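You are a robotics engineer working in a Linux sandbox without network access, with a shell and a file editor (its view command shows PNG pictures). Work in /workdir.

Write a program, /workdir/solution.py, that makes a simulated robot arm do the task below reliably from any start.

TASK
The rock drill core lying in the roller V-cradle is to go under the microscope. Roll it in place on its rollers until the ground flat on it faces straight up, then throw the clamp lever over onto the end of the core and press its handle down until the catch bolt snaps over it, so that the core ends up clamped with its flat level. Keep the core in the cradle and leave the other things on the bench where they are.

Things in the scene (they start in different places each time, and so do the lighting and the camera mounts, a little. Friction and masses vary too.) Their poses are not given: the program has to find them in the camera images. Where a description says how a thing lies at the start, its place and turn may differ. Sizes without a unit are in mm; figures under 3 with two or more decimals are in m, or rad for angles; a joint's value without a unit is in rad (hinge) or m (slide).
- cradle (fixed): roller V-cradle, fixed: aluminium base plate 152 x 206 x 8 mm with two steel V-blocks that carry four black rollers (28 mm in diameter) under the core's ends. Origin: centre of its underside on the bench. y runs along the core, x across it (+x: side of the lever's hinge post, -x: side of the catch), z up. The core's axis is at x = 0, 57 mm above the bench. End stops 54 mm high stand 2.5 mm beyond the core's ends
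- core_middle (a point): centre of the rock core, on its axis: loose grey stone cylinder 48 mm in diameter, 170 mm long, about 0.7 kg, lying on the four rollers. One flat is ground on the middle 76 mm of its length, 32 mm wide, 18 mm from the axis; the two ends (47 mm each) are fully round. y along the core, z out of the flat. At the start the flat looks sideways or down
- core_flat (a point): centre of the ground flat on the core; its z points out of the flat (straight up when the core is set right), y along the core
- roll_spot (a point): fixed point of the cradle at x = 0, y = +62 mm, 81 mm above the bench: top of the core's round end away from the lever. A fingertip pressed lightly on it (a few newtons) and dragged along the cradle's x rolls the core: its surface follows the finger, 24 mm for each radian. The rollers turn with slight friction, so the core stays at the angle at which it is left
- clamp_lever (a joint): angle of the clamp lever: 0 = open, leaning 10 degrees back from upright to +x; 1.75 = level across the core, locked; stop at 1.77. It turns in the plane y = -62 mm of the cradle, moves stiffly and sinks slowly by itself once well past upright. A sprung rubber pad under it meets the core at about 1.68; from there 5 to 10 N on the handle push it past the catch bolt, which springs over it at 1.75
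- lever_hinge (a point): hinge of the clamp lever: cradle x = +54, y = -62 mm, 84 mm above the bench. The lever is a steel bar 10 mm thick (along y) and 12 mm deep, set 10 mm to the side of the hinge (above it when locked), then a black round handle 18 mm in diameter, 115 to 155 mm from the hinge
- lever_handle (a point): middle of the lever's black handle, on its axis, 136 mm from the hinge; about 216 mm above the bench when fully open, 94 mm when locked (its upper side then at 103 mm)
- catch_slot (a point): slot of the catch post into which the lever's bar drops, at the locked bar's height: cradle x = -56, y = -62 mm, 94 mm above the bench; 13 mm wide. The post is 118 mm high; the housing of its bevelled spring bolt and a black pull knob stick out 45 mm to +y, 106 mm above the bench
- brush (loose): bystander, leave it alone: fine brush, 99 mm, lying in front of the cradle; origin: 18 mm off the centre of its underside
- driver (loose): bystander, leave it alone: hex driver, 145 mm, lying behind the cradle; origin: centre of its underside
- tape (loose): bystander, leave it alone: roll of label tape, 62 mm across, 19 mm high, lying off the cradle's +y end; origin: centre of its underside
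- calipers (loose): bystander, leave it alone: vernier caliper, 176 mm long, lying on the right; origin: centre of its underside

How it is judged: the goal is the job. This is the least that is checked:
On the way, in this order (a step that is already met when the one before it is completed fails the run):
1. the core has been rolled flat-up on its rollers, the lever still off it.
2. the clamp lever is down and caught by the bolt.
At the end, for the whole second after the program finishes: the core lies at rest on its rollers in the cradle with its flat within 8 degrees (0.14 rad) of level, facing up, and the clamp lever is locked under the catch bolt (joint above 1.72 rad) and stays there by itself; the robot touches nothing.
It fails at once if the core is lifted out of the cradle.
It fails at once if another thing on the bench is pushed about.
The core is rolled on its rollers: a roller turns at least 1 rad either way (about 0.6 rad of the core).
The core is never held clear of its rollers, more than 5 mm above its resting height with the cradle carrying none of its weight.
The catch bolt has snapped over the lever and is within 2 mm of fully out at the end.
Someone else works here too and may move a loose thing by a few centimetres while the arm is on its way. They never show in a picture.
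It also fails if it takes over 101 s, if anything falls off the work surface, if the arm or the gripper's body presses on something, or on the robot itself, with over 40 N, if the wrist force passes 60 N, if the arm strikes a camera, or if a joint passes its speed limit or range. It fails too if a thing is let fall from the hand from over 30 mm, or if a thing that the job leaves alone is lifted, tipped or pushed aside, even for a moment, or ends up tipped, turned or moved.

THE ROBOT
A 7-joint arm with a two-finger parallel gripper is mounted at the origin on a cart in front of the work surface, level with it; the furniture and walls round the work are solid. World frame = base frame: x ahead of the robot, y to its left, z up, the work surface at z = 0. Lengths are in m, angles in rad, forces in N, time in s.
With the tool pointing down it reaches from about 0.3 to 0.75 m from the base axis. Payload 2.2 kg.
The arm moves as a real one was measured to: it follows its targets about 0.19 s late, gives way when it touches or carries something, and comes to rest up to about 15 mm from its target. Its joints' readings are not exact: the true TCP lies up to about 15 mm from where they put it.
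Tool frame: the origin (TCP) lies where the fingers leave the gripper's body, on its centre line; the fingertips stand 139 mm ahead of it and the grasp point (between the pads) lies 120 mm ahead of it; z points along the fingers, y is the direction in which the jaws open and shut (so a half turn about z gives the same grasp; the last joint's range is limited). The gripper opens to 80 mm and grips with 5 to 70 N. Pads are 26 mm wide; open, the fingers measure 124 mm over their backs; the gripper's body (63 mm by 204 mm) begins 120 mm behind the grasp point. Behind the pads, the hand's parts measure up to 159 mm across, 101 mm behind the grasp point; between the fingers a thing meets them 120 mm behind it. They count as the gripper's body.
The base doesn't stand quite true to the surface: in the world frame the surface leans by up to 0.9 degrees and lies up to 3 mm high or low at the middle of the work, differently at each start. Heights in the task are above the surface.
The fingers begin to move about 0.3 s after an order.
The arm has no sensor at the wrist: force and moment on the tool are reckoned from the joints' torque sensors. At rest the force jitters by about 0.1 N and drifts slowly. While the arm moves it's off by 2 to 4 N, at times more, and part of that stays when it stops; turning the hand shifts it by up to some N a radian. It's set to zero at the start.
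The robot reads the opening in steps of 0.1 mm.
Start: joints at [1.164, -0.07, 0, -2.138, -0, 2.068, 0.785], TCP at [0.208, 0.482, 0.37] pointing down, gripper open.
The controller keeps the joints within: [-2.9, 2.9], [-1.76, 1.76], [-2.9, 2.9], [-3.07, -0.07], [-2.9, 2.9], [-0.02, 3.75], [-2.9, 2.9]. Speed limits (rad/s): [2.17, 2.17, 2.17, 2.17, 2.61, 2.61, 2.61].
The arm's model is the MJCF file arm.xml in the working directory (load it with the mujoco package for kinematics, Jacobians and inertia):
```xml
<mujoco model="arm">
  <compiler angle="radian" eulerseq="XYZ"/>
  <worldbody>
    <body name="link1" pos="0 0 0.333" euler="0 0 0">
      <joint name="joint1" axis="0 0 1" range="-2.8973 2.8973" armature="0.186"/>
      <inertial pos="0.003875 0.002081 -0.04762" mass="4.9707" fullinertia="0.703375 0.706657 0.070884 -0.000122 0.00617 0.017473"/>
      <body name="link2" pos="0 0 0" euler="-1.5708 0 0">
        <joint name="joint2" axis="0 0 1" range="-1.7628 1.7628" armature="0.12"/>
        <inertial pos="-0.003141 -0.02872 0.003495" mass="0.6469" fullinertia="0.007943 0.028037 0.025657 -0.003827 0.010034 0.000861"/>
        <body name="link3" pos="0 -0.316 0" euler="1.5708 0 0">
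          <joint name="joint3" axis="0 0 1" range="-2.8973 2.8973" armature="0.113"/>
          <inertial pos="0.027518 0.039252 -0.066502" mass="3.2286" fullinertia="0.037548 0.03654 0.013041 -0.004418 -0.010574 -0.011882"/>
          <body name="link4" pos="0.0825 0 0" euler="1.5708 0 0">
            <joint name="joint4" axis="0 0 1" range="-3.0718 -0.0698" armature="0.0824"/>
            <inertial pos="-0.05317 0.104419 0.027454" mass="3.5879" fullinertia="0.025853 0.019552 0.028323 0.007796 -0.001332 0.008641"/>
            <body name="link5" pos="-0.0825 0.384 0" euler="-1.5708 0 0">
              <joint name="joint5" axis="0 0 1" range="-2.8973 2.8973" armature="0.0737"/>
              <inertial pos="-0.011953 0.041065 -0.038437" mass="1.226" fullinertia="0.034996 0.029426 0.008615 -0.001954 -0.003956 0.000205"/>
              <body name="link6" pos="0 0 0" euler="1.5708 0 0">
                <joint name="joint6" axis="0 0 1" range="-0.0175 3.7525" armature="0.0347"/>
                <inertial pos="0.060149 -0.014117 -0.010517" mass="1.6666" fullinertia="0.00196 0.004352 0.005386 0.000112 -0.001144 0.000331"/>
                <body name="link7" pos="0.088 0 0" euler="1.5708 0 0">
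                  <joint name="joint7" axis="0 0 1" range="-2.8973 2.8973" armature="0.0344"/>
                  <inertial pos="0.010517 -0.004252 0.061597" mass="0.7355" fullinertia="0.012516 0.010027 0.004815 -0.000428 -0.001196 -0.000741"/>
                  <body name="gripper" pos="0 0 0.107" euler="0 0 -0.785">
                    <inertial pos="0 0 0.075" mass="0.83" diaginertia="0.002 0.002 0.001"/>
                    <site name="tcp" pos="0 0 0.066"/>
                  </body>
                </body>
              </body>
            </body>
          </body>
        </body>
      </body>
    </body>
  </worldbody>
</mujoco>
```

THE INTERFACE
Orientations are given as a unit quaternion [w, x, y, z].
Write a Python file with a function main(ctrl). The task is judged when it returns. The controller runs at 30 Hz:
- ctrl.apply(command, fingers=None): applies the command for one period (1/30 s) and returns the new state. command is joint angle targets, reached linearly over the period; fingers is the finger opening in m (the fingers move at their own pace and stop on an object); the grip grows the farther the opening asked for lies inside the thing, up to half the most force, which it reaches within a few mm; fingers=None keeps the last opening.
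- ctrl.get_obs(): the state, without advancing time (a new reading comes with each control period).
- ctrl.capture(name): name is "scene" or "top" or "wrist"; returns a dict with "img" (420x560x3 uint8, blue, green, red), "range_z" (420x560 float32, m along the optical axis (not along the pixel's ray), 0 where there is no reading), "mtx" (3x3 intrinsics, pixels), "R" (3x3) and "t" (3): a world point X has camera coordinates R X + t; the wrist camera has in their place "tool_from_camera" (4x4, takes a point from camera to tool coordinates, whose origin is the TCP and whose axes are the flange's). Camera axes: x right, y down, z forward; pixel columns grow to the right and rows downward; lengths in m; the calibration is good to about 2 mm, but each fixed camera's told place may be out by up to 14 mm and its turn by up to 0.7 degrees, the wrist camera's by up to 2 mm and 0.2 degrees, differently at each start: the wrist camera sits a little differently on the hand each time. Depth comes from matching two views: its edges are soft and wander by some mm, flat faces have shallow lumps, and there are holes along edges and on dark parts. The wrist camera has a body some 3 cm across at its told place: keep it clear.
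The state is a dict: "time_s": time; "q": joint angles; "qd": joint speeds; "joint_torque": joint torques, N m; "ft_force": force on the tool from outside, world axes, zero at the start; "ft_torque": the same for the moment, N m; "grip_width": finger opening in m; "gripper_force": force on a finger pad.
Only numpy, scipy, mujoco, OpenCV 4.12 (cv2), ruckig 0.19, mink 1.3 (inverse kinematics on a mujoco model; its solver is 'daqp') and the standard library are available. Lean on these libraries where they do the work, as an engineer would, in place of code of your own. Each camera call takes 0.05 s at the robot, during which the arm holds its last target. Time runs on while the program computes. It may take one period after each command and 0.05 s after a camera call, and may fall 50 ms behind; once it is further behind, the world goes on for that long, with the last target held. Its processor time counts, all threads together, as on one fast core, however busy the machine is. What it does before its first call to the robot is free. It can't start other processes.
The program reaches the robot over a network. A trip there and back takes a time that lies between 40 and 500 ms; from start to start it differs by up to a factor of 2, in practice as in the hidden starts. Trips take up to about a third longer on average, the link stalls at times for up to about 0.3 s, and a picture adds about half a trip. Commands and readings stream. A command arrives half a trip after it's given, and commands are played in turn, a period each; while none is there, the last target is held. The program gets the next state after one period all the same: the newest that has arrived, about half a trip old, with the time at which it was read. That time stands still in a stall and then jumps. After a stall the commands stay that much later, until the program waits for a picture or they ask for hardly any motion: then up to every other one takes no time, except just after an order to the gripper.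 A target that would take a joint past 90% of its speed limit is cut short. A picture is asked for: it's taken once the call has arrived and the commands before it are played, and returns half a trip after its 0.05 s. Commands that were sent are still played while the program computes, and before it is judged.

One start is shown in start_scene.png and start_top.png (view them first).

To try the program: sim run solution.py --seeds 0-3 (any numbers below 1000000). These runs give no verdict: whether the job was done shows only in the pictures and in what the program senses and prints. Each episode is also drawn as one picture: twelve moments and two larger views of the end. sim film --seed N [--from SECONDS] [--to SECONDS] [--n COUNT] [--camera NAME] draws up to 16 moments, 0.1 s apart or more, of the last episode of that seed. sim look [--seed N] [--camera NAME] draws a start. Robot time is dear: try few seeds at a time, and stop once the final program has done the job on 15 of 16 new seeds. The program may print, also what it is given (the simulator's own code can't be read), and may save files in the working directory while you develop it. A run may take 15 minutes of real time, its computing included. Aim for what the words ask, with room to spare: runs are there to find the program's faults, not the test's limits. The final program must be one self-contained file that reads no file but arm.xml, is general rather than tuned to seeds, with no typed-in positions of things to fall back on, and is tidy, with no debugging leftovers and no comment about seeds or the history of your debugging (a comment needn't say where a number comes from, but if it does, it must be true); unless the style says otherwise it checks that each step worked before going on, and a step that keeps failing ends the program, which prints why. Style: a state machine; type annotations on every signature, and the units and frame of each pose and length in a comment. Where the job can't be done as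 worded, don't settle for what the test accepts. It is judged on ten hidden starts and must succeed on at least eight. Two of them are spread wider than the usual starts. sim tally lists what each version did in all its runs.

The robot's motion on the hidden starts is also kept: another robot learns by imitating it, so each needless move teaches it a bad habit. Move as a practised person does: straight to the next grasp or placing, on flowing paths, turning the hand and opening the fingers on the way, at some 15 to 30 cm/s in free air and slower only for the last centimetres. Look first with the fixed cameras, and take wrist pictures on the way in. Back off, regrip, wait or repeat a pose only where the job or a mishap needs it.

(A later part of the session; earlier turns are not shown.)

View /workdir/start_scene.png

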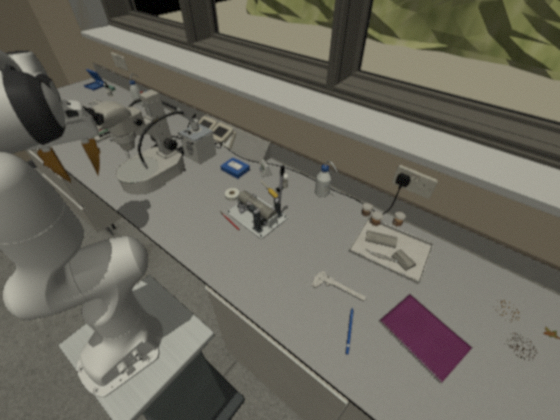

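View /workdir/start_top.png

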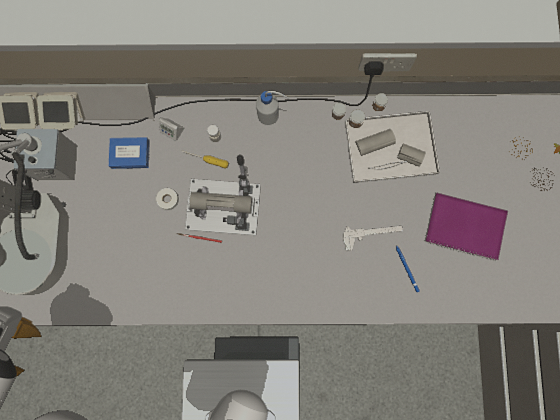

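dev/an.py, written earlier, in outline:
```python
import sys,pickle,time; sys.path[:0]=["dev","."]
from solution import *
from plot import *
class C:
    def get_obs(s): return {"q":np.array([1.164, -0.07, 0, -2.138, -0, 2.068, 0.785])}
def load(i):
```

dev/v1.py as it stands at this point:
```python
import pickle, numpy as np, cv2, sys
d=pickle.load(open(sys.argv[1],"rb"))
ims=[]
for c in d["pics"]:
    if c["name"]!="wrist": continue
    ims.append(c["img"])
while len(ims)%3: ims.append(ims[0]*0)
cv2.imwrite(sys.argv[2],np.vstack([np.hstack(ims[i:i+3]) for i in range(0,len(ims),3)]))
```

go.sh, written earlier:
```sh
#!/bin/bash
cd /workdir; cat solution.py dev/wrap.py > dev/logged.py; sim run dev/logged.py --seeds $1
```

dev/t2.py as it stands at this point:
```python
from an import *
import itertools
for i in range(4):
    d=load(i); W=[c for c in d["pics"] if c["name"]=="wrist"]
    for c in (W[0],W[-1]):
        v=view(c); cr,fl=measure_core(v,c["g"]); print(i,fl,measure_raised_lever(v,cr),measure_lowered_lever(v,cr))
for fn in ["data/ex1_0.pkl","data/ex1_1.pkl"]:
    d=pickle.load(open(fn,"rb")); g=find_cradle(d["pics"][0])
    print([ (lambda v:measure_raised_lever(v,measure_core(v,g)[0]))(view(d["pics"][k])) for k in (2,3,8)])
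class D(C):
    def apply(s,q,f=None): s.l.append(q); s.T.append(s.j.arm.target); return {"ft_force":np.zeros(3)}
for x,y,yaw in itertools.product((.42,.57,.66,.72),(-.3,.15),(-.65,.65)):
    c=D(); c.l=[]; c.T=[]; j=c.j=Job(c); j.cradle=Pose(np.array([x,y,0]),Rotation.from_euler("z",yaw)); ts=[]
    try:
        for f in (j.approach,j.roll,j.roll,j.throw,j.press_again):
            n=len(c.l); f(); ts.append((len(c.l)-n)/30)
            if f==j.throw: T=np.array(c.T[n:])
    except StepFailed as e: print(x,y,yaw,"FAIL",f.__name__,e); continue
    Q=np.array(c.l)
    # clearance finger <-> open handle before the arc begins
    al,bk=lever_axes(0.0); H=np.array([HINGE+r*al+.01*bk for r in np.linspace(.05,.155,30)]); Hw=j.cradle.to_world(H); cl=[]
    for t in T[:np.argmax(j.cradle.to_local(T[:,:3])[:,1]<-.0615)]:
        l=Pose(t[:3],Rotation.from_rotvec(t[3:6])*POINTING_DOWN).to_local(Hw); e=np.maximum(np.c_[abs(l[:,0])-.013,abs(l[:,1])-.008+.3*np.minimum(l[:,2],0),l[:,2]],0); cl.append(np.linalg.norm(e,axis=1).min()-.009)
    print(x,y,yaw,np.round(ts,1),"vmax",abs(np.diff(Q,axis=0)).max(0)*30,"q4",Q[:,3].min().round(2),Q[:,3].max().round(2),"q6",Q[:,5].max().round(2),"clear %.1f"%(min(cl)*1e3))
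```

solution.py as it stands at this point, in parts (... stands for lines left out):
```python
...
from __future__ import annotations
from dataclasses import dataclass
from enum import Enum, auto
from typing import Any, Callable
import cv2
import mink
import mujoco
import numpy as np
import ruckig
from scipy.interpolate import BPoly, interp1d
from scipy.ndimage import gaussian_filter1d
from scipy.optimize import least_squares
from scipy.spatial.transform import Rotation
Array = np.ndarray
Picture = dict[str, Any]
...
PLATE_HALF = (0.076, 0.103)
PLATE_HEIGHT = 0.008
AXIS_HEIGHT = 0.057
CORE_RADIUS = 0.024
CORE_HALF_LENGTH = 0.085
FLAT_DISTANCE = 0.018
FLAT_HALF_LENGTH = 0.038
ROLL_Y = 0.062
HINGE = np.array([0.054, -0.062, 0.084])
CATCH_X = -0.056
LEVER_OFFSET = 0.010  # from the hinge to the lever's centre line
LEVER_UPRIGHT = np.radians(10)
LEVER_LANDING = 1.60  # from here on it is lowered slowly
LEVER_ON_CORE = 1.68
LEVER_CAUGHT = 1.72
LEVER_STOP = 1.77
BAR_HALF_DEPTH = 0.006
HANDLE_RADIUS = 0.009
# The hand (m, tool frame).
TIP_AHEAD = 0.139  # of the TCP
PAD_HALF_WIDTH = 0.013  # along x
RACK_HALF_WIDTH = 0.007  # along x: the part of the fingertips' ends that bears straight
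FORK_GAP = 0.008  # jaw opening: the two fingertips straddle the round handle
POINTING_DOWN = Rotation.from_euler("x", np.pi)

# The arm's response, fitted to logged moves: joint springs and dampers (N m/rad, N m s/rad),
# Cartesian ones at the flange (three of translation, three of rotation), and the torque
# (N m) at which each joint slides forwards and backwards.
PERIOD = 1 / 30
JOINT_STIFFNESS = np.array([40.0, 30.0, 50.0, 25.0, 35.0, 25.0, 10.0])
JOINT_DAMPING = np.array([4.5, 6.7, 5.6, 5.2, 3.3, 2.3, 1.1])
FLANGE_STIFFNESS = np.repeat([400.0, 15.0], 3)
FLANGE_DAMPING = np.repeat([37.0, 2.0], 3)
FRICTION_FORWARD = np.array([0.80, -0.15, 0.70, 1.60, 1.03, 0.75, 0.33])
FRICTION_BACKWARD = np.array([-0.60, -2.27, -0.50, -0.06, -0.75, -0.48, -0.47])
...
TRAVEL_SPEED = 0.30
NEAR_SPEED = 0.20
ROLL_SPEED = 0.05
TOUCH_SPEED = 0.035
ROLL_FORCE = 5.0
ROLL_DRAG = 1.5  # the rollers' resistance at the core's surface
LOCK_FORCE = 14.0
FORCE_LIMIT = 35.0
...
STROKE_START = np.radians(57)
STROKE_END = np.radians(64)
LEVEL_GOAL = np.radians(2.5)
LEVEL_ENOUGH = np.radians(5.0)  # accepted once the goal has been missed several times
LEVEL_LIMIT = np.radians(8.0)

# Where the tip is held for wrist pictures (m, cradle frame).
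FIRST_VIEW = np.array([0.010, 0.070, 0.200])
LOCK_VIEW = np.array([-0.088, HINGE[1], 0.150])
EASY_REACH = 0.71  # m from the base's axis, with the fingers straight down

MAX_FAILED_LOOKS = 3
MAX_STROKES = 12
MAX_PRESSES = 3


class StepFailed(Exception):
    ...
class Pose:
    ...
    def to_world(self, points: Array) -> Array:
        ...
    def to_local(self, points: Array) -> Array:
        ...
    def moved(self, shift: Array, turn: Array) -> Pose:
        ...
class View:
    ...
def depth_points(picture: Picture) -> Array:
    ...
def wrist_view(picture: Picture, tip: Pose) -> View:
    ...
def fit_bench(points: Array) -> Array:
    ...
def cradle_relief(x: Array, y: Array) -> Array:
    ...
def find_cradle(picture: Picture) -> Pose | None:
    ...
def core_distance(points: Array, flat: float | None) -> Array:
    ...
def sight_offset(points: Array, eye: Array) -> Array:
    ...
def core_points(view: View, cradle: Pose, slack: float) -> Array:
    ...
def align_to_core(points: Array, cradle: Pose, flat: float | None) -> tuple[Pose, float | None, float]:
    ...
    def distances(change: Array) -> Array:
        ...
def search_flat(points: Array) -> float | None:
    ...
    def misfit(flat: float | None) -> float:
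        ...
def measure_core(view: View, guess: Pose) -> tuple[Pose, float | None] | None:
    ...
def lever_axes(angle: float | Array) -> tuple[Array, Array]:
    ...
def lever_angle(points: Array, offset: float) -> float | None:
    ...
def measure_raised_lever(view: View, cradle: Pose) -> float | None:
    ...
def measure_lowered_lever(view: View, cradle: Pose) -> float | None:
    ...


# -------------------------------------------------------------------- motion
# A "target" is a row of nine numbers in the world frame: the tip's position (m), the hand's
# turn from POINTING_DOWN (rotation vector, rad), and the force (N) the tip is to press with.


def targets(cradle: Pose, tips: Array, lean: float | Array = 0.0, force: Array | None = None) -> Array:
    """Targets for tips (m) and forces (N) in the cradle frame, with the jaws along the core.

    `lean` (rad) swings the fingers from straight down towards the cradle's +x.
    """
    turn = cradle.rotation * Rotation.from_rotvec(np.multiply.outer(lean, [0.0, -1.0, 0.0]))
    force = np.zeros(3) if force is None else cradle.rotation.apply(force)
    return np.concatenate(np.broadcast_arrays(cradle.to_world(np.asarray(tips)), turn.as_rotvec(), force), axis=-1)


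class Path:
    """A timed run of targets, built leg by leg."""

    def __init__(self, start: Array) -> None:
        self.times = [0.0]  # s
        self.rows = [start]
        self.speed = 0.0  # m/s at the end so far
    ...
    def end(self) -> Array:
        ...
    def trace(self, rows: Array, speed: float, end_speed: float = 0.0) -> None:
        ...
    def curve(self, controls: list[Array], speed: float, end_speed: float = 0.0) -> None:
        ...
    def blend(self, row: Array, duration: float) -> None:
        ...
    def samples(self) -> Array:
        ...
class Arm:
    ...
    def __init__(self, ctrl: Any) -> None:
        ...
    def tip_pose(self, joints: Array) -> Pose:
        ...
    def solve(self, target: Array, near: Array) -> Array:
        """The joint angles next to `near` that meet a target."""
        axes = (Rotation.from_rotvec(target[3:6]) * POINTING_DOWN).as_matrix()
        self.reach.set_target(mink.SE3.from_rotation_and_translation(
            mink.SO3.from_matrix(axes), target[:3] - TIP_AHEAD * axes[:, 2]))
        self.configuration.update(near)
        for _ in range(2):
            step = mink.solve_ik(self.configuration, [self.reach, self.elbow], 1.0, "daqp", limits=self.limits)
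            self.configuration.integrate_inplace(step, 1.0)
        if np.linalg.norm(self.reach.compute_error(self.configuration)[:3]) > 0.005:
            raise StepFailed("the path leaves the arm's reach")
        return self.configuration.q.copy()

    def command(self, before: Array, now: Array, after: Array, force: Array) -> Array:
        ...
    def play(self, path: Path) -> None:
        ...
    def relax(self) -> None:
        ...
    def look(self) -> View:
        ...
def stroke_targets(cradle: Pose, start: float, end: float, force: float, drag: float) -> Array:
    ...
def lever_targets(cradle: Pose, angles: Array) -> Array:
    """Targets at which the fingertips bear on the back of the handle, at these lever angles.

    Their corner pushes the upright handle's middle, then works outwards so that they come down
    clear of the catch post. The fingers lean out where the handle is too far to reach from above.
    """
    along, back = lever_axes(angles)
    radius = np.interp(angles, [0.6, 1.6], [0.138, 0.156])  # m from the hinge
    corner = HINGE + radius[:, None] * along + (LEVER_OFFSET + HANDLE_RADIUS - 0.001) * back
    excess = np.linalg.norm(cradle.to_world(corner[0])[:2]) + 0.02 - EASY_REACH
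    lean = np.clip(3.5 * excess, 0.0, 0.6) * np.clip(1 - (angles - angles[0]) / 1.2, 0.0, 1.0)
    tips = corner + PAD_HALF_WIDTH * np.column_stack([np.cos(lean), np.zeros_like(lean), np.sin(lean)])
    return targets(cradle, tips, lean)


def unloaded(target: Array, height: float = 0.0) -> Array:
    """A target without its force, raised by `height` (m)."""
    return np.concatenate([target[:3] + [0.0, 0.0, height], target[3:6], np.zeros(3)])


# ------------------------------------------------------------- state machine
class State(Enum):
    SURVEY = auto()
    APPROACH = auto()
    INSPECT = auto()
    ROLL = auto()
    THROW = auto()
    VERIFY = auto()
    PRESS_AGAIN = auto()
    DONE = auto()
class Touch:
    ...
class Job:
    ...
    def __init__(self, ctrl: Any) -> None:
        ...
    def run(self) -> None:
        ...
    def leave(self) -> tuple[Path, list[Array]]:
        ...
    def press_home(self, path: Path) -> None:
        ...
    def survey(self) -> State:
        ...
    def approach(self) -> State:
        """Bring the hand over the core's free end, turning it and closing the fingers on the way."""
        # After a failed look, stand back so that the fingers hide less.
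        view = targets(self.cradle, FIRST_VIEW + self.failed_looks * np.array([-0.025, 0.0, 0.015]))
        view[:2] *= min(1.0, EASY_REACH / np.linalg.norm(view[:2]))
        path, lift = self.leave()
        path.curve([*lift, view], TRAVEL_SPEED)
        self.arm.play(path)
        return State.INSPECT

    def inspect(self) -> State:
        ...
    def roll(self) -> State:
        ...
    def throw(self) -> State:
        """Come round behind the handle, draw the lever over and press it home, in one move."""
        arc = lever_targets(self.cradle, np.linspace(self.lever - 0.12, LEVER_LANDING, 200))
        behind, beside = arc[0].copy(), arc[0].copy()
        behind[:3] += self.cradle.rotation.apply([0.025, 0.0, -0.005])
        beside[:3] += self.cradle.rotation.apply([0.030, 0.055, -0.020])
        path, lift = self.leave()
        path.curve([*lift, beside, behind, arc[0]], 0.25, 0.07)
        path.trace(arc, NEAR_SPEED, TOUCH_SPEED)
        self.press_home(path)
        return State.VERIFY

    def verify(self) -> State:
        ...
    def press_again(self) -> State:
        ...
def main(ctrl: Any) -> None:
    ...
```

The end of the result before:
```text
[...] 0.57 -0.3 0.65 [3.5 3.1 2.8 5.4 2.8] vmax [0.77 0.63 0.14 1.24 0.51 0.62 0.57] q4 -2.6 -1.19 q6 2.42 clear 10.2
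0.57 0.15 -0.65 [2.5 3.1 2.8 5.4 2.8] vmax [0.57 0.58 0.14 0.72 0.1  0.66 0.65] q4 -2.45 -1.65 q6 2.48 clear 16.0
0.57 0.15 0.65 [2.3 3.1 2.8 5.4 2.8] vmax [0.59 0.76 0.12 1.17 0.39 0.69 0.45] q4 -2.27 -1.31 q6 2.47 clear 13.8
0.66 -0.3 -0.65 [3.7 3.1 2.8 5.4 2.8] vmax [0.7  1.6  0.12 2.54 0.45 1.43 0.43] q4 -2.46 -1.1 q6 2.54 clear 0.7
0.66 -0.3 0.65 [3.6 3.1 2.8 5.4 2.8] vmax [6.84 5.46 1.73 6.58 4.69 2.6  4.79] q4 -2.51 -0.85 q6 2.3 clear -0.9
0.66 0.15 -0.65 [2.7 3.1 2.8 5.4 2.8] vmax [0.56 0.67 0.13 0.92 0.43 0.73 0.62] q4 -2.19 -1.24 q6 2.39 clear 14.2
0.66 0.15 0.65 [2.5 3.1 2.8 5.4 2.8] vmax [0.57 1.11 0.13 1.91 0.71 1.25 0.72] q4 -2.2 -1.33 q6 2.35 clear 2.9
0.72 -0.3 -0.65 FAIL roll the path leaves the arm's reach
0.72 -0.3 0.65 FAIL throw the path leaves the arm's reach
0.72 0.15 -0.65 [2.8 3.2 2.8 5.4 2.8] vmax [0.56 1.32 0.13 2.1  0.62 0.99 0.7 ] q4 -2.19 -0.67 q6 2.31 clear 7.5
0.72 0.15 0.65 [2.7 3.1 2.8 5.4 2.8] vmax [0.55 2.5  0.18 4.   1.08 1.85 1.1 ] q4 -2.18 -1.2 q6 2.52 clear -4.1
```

```bash
cd /workdir; cat > dev/ed.py <<'E'
s=open("/workdir/solution.py").read()
def rep(a,b):
    global s
    assert s.count(a)==1,(s.count(a),a); s=s.replace(a,b)
def between(a,b,new):
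    global s
    i=s.index(a); j=s.index(b,i); s=s[:i]+new+s[j:]
def save(): open("/workdir/solution.py","w").write(s)
E
cd dev; python - <<'E'
from ed import *
between("def targets(","class Path",'''def targets(cradle: Pose, tips: Array, force: Array | None = None) -> Array:
    """Targets for tips (m) and forces (N) in the cradle frame, with the jaws along the core."""
    force = np.zeros(3) if force is None else cradle.rotation.apply(force)
    return np.concatenate(np.broadcast_arrays(cradle.to_world(tips), cradle.rotation.as_rotvec(), force), axis=-1)


def outward_lean(tip: Array) -> Rotation:
    """The swing of the fingers away from the base that keeps the elbow bent at a far tip (m, world)."""
    radius = np.hypot(tip[0], tip[1])
    stretch = np.hypot(radius - WRIST_FROM_TIP[0], tip[2] + WRIST_FROM_TIP[1] - SHOULDER_HEIGHT)
    excess = 0.01 * np.logaddexp(0.0, (stretch - EASY_STRETCH) / 0.01)  # m; sets in smoothly
    return Rotation.from_rotvec(2.6 * excess / radius * np.array([tip[1], -tip[0], 0.0]))


''')
rep("axes = (Rotation.from_rotvec(target[3:6]) * POINTING_DOWN).as_matrix()","axes = (outward_lean(target[:3]) * Rotation.from_rotvec(target[3:6]) * POINTING_DOWN).as_matrix()")
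between("    excess = np.linalg.norm(cradle.to_world(corner[0])","def unloaded",'''    return targets(cradle, corner + [PAD_HALF_WIDTH, 0.0, 0.0])


''')
rep(" The fingers lean out where the handle is too far to reach from above.","")
rep("EASY_REACH = 0.71  # m from the base's axis, with the fingers straight down\n","")
rep("        view[:2] *= min(1.0, EASY_REACH / np.linalg.norm(view[:2]))\n","")
rep("# The arm's response,",'''# The arm's reach (m), in the vertical plane through its base and the tip.
SHOULDER_HEIGHT = 0.333
WRIST_FROM_TIP = (0.088, 0.312)  # inwards and upwards, with the fingers straight down
EASY_STRETCH = 0.655  # from shoulder to wrist

# The arm's response,''')
save()
E
cd ..; sed -i 's/Pose(t\[:3\],Rotation.from_rotvec/Pose(t[:3],outward_lean(t[:3])*Rotation.from_rotvec/; s/<-.0615/<-.059/' dev/t2.py; OMP_NUM_THREADS=1 python dev/t2.py | tail -16
```

```text
0.42 -0.3 -0.65 [3.5 3.1 2.8 5.4 2.8] vmax [0.83 0.76 0.12 1.   0.17 0.69 0.49] q4 -2.68 -1.62 q6 2.52 clear 17.5
0.42 -0.3 0.65 [3.3 3.1 2.8 5.4 2.8] vmax [0.94 0.76 0.13 1.03 0.11 0.69 0.73] q4 -2.79 -1.76 q6 2.55 clear 17.5
0.42 0.15 -0.65 [2.2 3.1 2.8 5.4 2.8] vmax [0.62 0.59 0.14 0.53 0.11 0.74 0.92] q4 -2.89 -2.14 q6 2.52 clear 17.5
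0.42 0.15 0.65 [2.  3.1 2.8 5.4 2.8] vmax [0.66 0.86 0.1  0.94 0.08 0.71 0.49] q4 -2.76 -1.89 q6 2.58 clear 17.5
0.57 -0.3 -0.65 [3.7 3.1 2.8 5.4 2.8] vmax [0.72 0.91 0.13 1.47 0.11 0.89 0.45] q4 -2.52 -1.24 q6 2.42 clear 12.2
0.57 -0.3 0.65 [3.5 3.1 2.8 5.4 2.8] vmax [0.77 0.68 0.12 1.44 0.1  0.96 0.57] q4 -2.6 -1.21 q6 2.42 clear 17.7
0.57 0.15 -0.65 [2.5 3.1 2.8 5.4 2.8] vmax [0.57 0.58 0.14 0.72 0.1  0.66 0.65] q4 -2.45 -1.65 q6 2.48 clear 17.5
0.57 0.15 0.65 [2.3 3.1 2.8 5.4 2.8] vmax [0.59 0.8  0.12 1.29 0.07 0.71 0.44] q4 -2.27 -1.25 q6 2.47 clear 17.3
0.66 -0.3 -0.65 [3.8 3.1 2.8 5.4 2.8] vmax [0.67 0.84 0.12 1.56 0.09 1.01 0.44] q4 -2.44 -1.11 q6 2.32 clear 1.7
0.66 -0.3 0.65 [3.6 3.1 2.8 5.4 2.8] vmax [0.71 0.67 0.13 1.36 0.08 0.91 0.52] q4 -2.51 -1.11 q6 2.3 clear 14.9
0.66 0.15 -0.65 [2.8 3.1 2.8 5.4 2.8] vmax [0.55 0.7  0.13 1.06 0.08 0.69 0.61] q4 -2.18 -1.27 q6 2.39 clear 13.3
0.66 0.15 0.65 [2.5 3.1 2.8 5.4 2.8] vmax [0.57 0.69 0.12 1.45 0.07 0.92 0.42] q4 -2.2 -1.16 q6 2.35 clear 11.9
0.72 -0.3 -0.65 [3.9 3.1 2.8 5.4 2.8] vmax [0.65 0.83 0.12 1.28 0.09 1.12 0.45] q4 -2.39 -0.97 q6 2.36 clear -5.8
0.72 -0.3 0.65 [3.8 3.1 2.8 5.4 2.8] vmax [0.68 0.78 0.13 1.16 0.08 0.7  0.5 ] q4 -2.45 -0.97 q6 2.35 clear 11.8
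0.72 0.15 -0.65 [3.  3.1 2.8 5.4 2.8] vmax [0.54 0.72 0.13 1.09 0.08 0.99 0.57] q4 -2.17 -1.2 q6 2.31 clear 3.2
0.72 0.15 0.65 [2.7 3.1 2.8 5.4 2.8] vmax [0.55 0.71 0.12 1.22 0.06 0.85 0.42] q4 -2.18 -1.03 q6 2.31 clear 7.5
```

```bash
cd /workdir/dev; python - <<'E'
from ed import *
rep('''        arc = lever_targets(self.cradle, np.linspace(self.lever - 0.12, LEVER_LANDING, 200))
''','''        # Leaning fingers meet the handle's top first, so they start further back.
        lean = outward_lean(lever_targets(self.cradle, np.array([self.lever]))[0, :3]).magnitude()
        arc = lever_targets(self.cradle, np.linspace(self.lever - 0.11 - 0.2 * lean, LEVER_LANDING, 200))
''')
save()
E
cd ..; OMP_NUM_THREADS=1 python dev/t2.py | tail -8; dev/go.sh 6-9
```

```text
0.66 -0.3 -0.65 [3.8 3.1 2.8 5.5 2.8] vmax [0.67 0.84 0.12 1.55 0.09 1.01 0.44] q4 -2.44 -1.1 q6 2.32 clear 2.9
0.66 -0.3 0.65 [3.6 3.1 2.8 5.5 2.8] vmax [0.71 0.67 0.13 1.36 0.08 0.92 0.52] q4 -2.51 -1.11 q6 2.3 clear 20.7
0.66 0.15 -0.65 [2.8 3.1 2.8 5.4 2.8] vmax [0.55 0.7  0.13 1.06 0.08 0.69 0.61] q4 -2.18 -1.27 q6 2.39 clear 12.9
0.66 0.15 0.65 [2.5 3.1 2.8 5.4 2.8] vmax [0.57 0.69 0.12 1.46 0.07 0.94 0.42] q4 -2.2 -1.15 q6 2.35 clear 14.1
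0.72 -0.3 -0.65 [3.9 3.1 2.8 5.5 2.8] vmax [0.65 0.89 0.12 1.28 0.09 1.12 0.45] q4 -2.39 -0.94 q6 2.37 clear -4.6
0.72 -0.3 0.65 [3.8 3.1 2.8 5.5 2.8] vmax [0.68 0.78 0.13 1.16 0.08 0.7  0.5 ] q4 -2.45 -0.95 q6 2.36 clear 18.5
0.72 0.15 -0.65 [3.  3.1 2.8 5.4 2.8] vmax [0.54 0.72 0.13 1.09 0.08 0.99 0.57] q4 -2.17 -1.2 q6 2.31 clear 3.4
0.72 0.15 0.65 [2.7 3.1 2.8 5.5 2.8] vmax [0.55 0.69 0.12 1.22 0.06 0.86 0.42] q4 -2.18 -1.01 q6 2.32 clear 11.4
seed 6: ran (16.2 s, 0.12 s of it while the program computed)
  peaks (forces smoothed over 0.04 s; joint_speed as a share of its limit): {'wrist_N': 16.54, 'joint_speed': 0.34}
  printed:
    The flat is at 104.7 degrees.
    The flat is at 20.0 degrees.
    The flat is at 2.3 degrees.
    Done: lever locked at 1.743 rad, flat at 3.9 degrees.
    saved run 6
seed 7: ran (17.76 s, 0.06 s of it while the program computed)
  peaks (forces smoothed over 0.04 s; joint_speed as a share of its limit): {'wrist_N': 16.49, 'joint_speed': 0.37}
  printed:
    The flat is at 107.0 degrees.
    The flat is at 29.5 degrees.
    The flat is at 0.9 degrees.
    Done: lever locked at 1.740 rad, flat at 1.9 degrees.
    saved run 7
seed 8: ran (16.41 s, 0.1 s of it while the program computed)
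  peaks (forces smoothed over 0.04 s; joint_speed as a share of its limit): {'wrist_N': 17.34, 'joint_speed': 0.36}
  printed:
    The flat is at 101.1 degrees.
    The flat is at 24.8 degrees.
    The flat is at -0.7 degrees.
    Done: lever locked at 1.739 rad, flat at 0.3 degrees.
    saved run 5
seed 9: ran (15.85 s, 0.12 s of it while the program computed)
  peaks (forces smoothed over 0.04 s; joint_speed as a share of its limit): {'wrist_N': 16.0, 'joint_speed': 0.43}
  printed:
    The flat is at 57.3 degrees.
    The flat is at 3.5 degrees.
    The flat is at -0.1 degrees.
    Done: lever locked at 1.738 rad, flat at 0.8 degrees.
    saved run 4
seed 6 drawn, picture: /workdir/pics/film_14_6.png
seed 7 drawn, picture: /workdir/pics/film_14_7.png
seed 8 drawn, picture: /workdir/pics/film_14_8.png
seed 9 drawn, picture: /workdir/pics/film_14_9.png
4 run
```

```bash
cd /workdir; python dev/an.py 7 1 2 3; cat > dev/rgb.py <<'E'
from an import *
# independent check: flat's two long edges in the colour picture, against the core's two silhouettes
def prof(c):
    v=view(c); m=measure_core(v,c["g"])
    if m is None or m[1] is None: return None
    cr,fl=m; tip=arm.tip_pose(c["obs"]["q"]); T=c["tool_from_camera"]; K=c["mtx"]; eye=cr.to_local(v.eye)
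    e=eye[::2]-[0,AXIS_HEIGHT]; D=np.hypot(*e); psi=np.arctan2(*e); b=np.arange(-.032,.032,.0001); ys=np.linspace(-.033,-.008,40)
    X=np.zeros((len(ys),len(b),3)); X[...,0]=b*np.cos(psi); X[...,2]=AXIS_HEIGHT-b*np.sin(psi); X[...,1]=ys[:,None]+(ys[:,None]-eye[1])*.018/D
    Pc=(tip.to_local(cr.to_world(X))+[0,0,TIP_AHEAD]-T[:3,3])@T[:3,:3]; uv=(Pc@K.T); uv=(uv[...,:2]/uv[...,2:]).astype(np.float32)
    I=cv2.remap(c["img"].astype(np.float32),uv[...,0],uv[...,1],cv2.INTER_CUBIC); g=np.linalg.norm(np.gradient(gaussian_filter1d(np.median(I,0),4,axis=0),axis=0),axis=1)
    pb=lambda a:.024*np.sin(a-psi)*D/(D-.024*np.cos(a-psi)); h=np.arccos(.75)
    def pk(b0):
        w=abs(b-b0)<.002; i=np.nonzero(w)[0][g[w].argmax()]; w=abs(b-b[i])<.0006; return (b[w]*g[w]**3).sum()/(g[w]**3).sum()
    s=[pk(-.0241),pk(.0241)]; mid=np.mean(s); E=[pk(pb(fl-h)+mid)-mid,pk(pb(fl+h)+mid)-mid]
    f=least_squares(lambda x:[(pb(x[0]-h)-E[0])*1e3,(pb(x[0]+h)-E[1])*1e3],[fl])
    return np.degrees(fl),np.degrees(f.x[0]),np.degrees(psi),(s[1]-s[0])*1e3,mid*1e3,f.fun[0]
if __name__=="__main__":
  for i in sys.argv[1:]:
    W=[c for c in load(i)["pics"] if c["name"]=="wrist"]
    for c in W[-2:]: print(i,"depth %.1f rgb %.1f psi %.0f width %.1f mid %.2f res %.2f"%prof(c))
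E
python dev/rgb.py 0 1 2 4 5 6 7; python dev/v1.py data/run_7.pkl pics/b.png
```

View /workdir/pics/a.png

View /workdir/pics/b.png

```text
delay 0.42 end err [ 7.49 -0.73  2.95] qd 0.0018443734494990188
delay 0.43 end err [ 0.33 -0.82 -1.14] qd 0.0017940418668470582
delay 0.65 end err [-0.77 -0.46  1.27] qd 0.0018893914392625849
0 depth 8.4 rgb 7.2 psi 15 width 47.8 mid 0.59 res -2.24
0 depth 8.0 rgb 6.7 psi 15 width 47.5 mid 0.66 res -2.24
1 depth -5.6 rgb -7.4 psi 15 width 48.5 mid 0.18 res -2.24
1 depth -5.3 rgb -7.9 psi 15 width 48.4 mid 0.50 res -2.38
2 depth 2.8 rgb 0.8 psi 15 width 48.2 mid 0.50 res -2.40
2 depth 3.9 rgb 6.1 psi -3 width 49.2 mid -0.50 res -1.39
4 depth -0.1 rgb -4.1 psi 19 width 46.9 mid 1.32 res -1.57
4 depth 0.8 rgb 1.6 psi -4 width 48.4 mid 0.20 res -1.67
5 depth -0.7 rgb -4.5 psi 18 width 46.7 mid 1.26 res -1.72
5 depth 0.3 rgb 0.9 psi -4 width 47.9 mid 0.26 res -1.73
6 depth 2.3 rgb -0.0 psi 18 width 48.3 mid 0.55 res -2.43
6 depth 3.9 rgb 5.0 psi -4 width 47.7 mid 0.05 res -1.62
7 depth 0.9 rgb -2.1 psi 18 width 48.2 mid 0.72 res -2.16
7 depth 1.9 rgb 2.7 psi -4 width 47.8 mid 0.20 res -1.73
```

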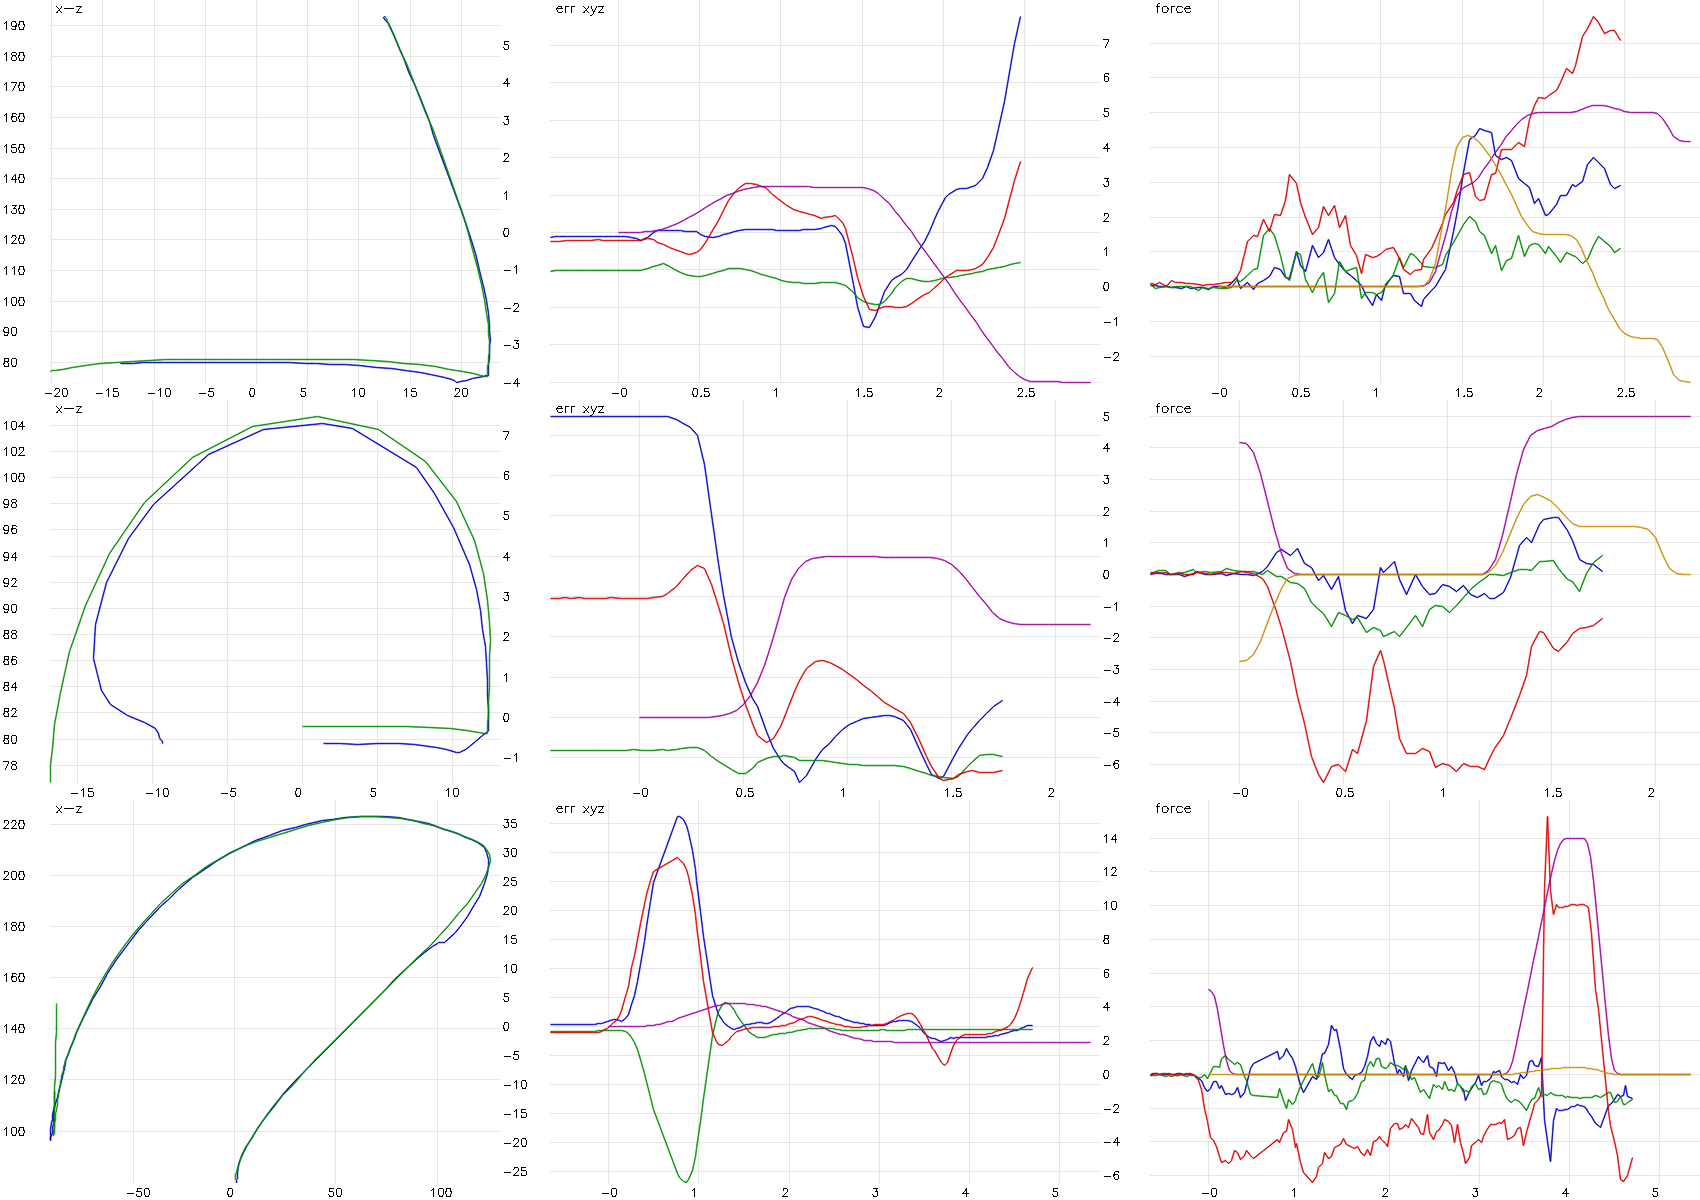

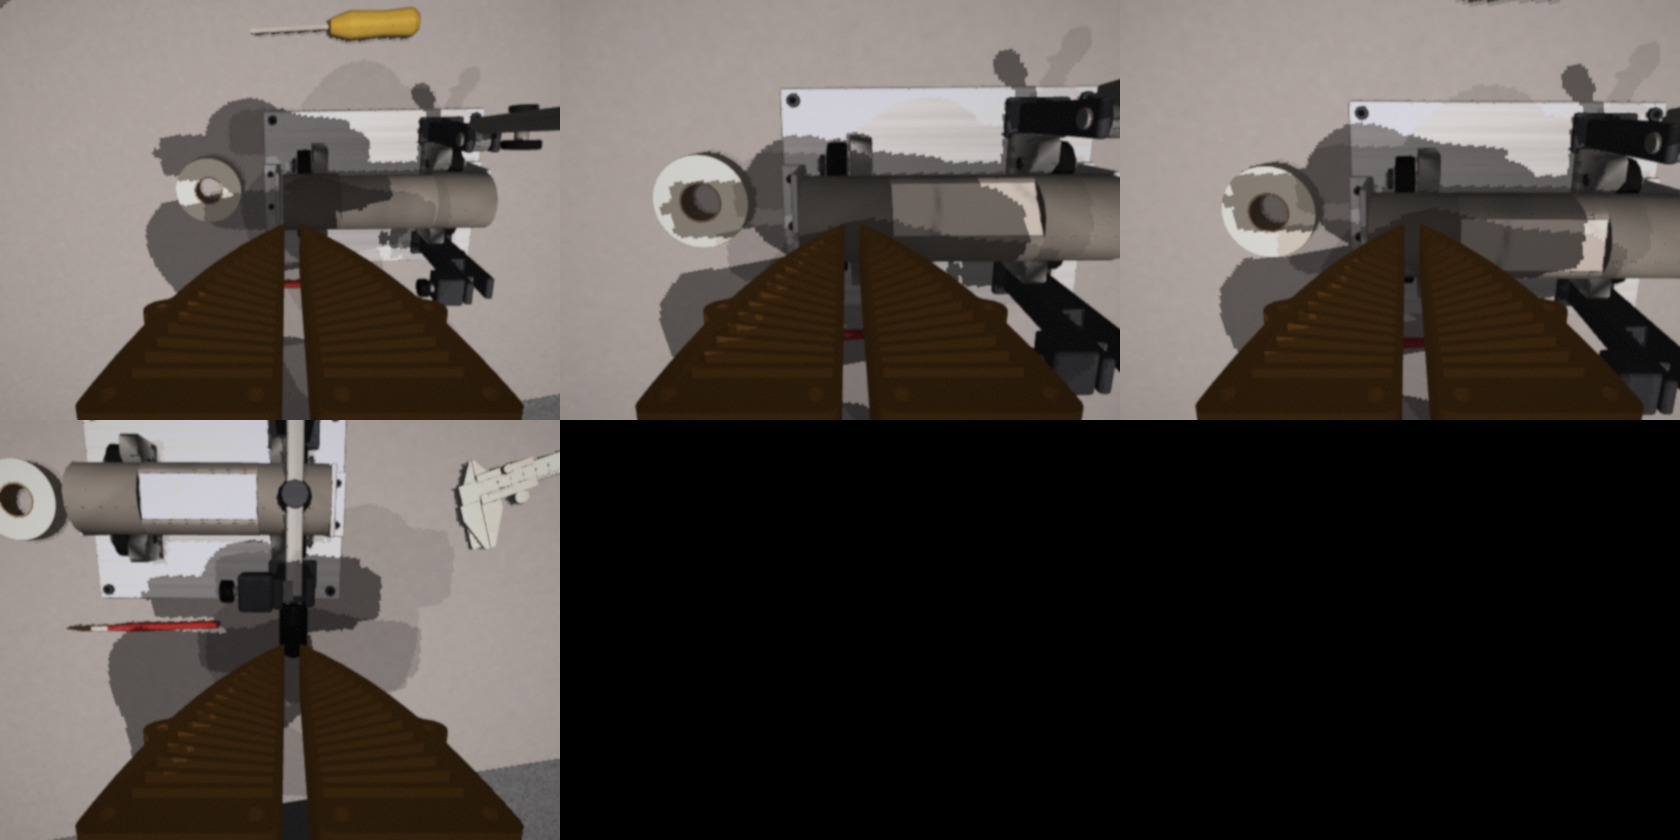

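```bash
cd /workdir; sed -i 's/pb=lambda a:.024\*np.sin(a-psi)\*D\/(D-.024\*np.cos(a-psi)); h=np.arccos(.75)/rr=np.hypot(.0135,.018); pb=lambda a:rr*np.sin(a-psi)*D\/(D-rr*np.cos(a-psi)); h=np.arctan2(.0135,.018)/' dev/rgb.py; python dev/rgb.py 0 1 2 4 5 6 7
cat > dev/an5.py <<'E'
from an import *
for i in sys.argv[1:]:
    d=load(i); W=[c for c in d["pics"] if c["name"]=="wrist"]; out=[]
    for c in W[:5]:
        v=view(c); m=measure_core(v,c["g"])
        if m is None: out.append("None"); continue
        out.append("%s yaw %.1f tip %s"%(c["g"].to_local(m[0].to_world(np.array([0,.062,.057])))*1e3-[0,62,57],np.degrees((c["g"].rotation.inv()*m[0].rotation).as_rotvec()[2]),m[0].to_local(arm.tip_pose(c["obs"]["q"]).origin)*1e3))
    v=view(W[0]); cr=measure_core(v,W[0]["g"])[0]
    print(i,cr.origin,"lever",measure_raised_lever(v,cr),*out,sep="\n   ")
E
python dev/an5.py 4 5 6 7
```

```text
0 depth 8.4 rgb 8.2 psi 15 width 47.8 mid 0.59 res 0.52
0 depth 8.0 rgb 7.7 psi 15 width 47.5 mid 0.66 res 0.53
1 depth -5.6 rgb -4.2 psi 15 width 48.5 mid 0.18 res 0.60
1 depth -5.3 rgb -2.0 psi 15 width 48.4 mid 0.50 res -1.69
2 depth 2.8 rgb 2.6 psi 15 width 48.2 mid 0.50 res 0.42
2 depth 3.9 rgb 5.7 psi -3 width 49.2 mid -0.50 res 0.42
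4 depth -0.1 rgb -2.1 psi 19 width 46.9 mid 1.32 res 1.02
4 depth 0.8 rgb 0.8 psi -4 width 48.4 mid 0.20 res 0.54
5 depth -0.7 rgb -2.3 psi 18 width 46.7 mid 1.26 res 0.90
5 depth 0.3 rgb 0.1 psi -4 width 47.9 mid 0.26 res 0.53
6 depth 2.3 rgb 2.7 psi 18 width 48.3 mid 0.55 res 0.47
6 depth 3.9 rgb 3.7 psi -4 width 47.7 mid 0.05 res 0.32
7 depth 0.9 rgb 2.5 psi 18 width 48.2 mid 0.72 res -0.51
7 depth 1.9 rgb 1.8 psi -4 width 47.8 mid 0.20 res 0.29
4
   [ 0.54 -0.05  0.  ]
   lever
   0.008984961742747655
   [-10.12 -20.86   0.25] yaw -1.3 tip [ 20.8   86.16 200.03]
   [-3.31  6.38  0.62] yaw 0.8 tip [ 4.15 54.23 81.27]
   [-0.03 -0.37  0.08] yaw 0.0 tip [ 2.61 54.62 81.23]
   [-0.65 -1.4  -1.59] yaw -0.3 tip [-87.89 -61.65 151.66]
5
   [0.51 0.07 0.  ]
   lever
   0.05892735902753629
   [ 11.69 -13.68   2.22] yaw -3.9 tip [ -0.92  79.38 198.12]
   [-3.07  8.85  0.82] yaw 0.6 tip [-9.53 52.07 80.1 ]
   [-0.11 -0.25 -0.11] yaw -0.1 tip [-0.05 61.06 80.52]
   [-0.18 -2.88 -0.7 ] yaw -0.3 tip [-88.55 -60.26 151.26]
6
   [0.52 0.02 0.01]
   lever
   0.1861100506444907
   [11.56 -5.7   9.01] yaw -0.3 tip [  0.35  72.81 190.92]
   [-3.72  3.86 -0.12] yaw 0.5 tip [-10.35  57.33  78.1 ]
   [-0.11 -0.76 -0.31] yaw -0.1 tip [-0.96 61.34 78.48]
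   [ 0.01 -2.38  0.82] yaw -0.3 tip [-88.71 -60.75 149.89]
7
   [ 0.55 -0.07  0.01]
   lever
   0.06351815269634814
   [ 1.58 -9.55  6.54] yaw 0.7 tip [ 12.47  78.05 192.95]
   [-3.43  4.02  0.34] yaw 0.7 tip [-9.34 57.45 79.68]
   [-0.31 -1.17 -0.22] yaw -0.1 tip [ 0.64 62.33 80.08]
   [-0.03 -2.18 -0.17] yaw -0.4 tip [-88.2  -61.29 150.63]
```

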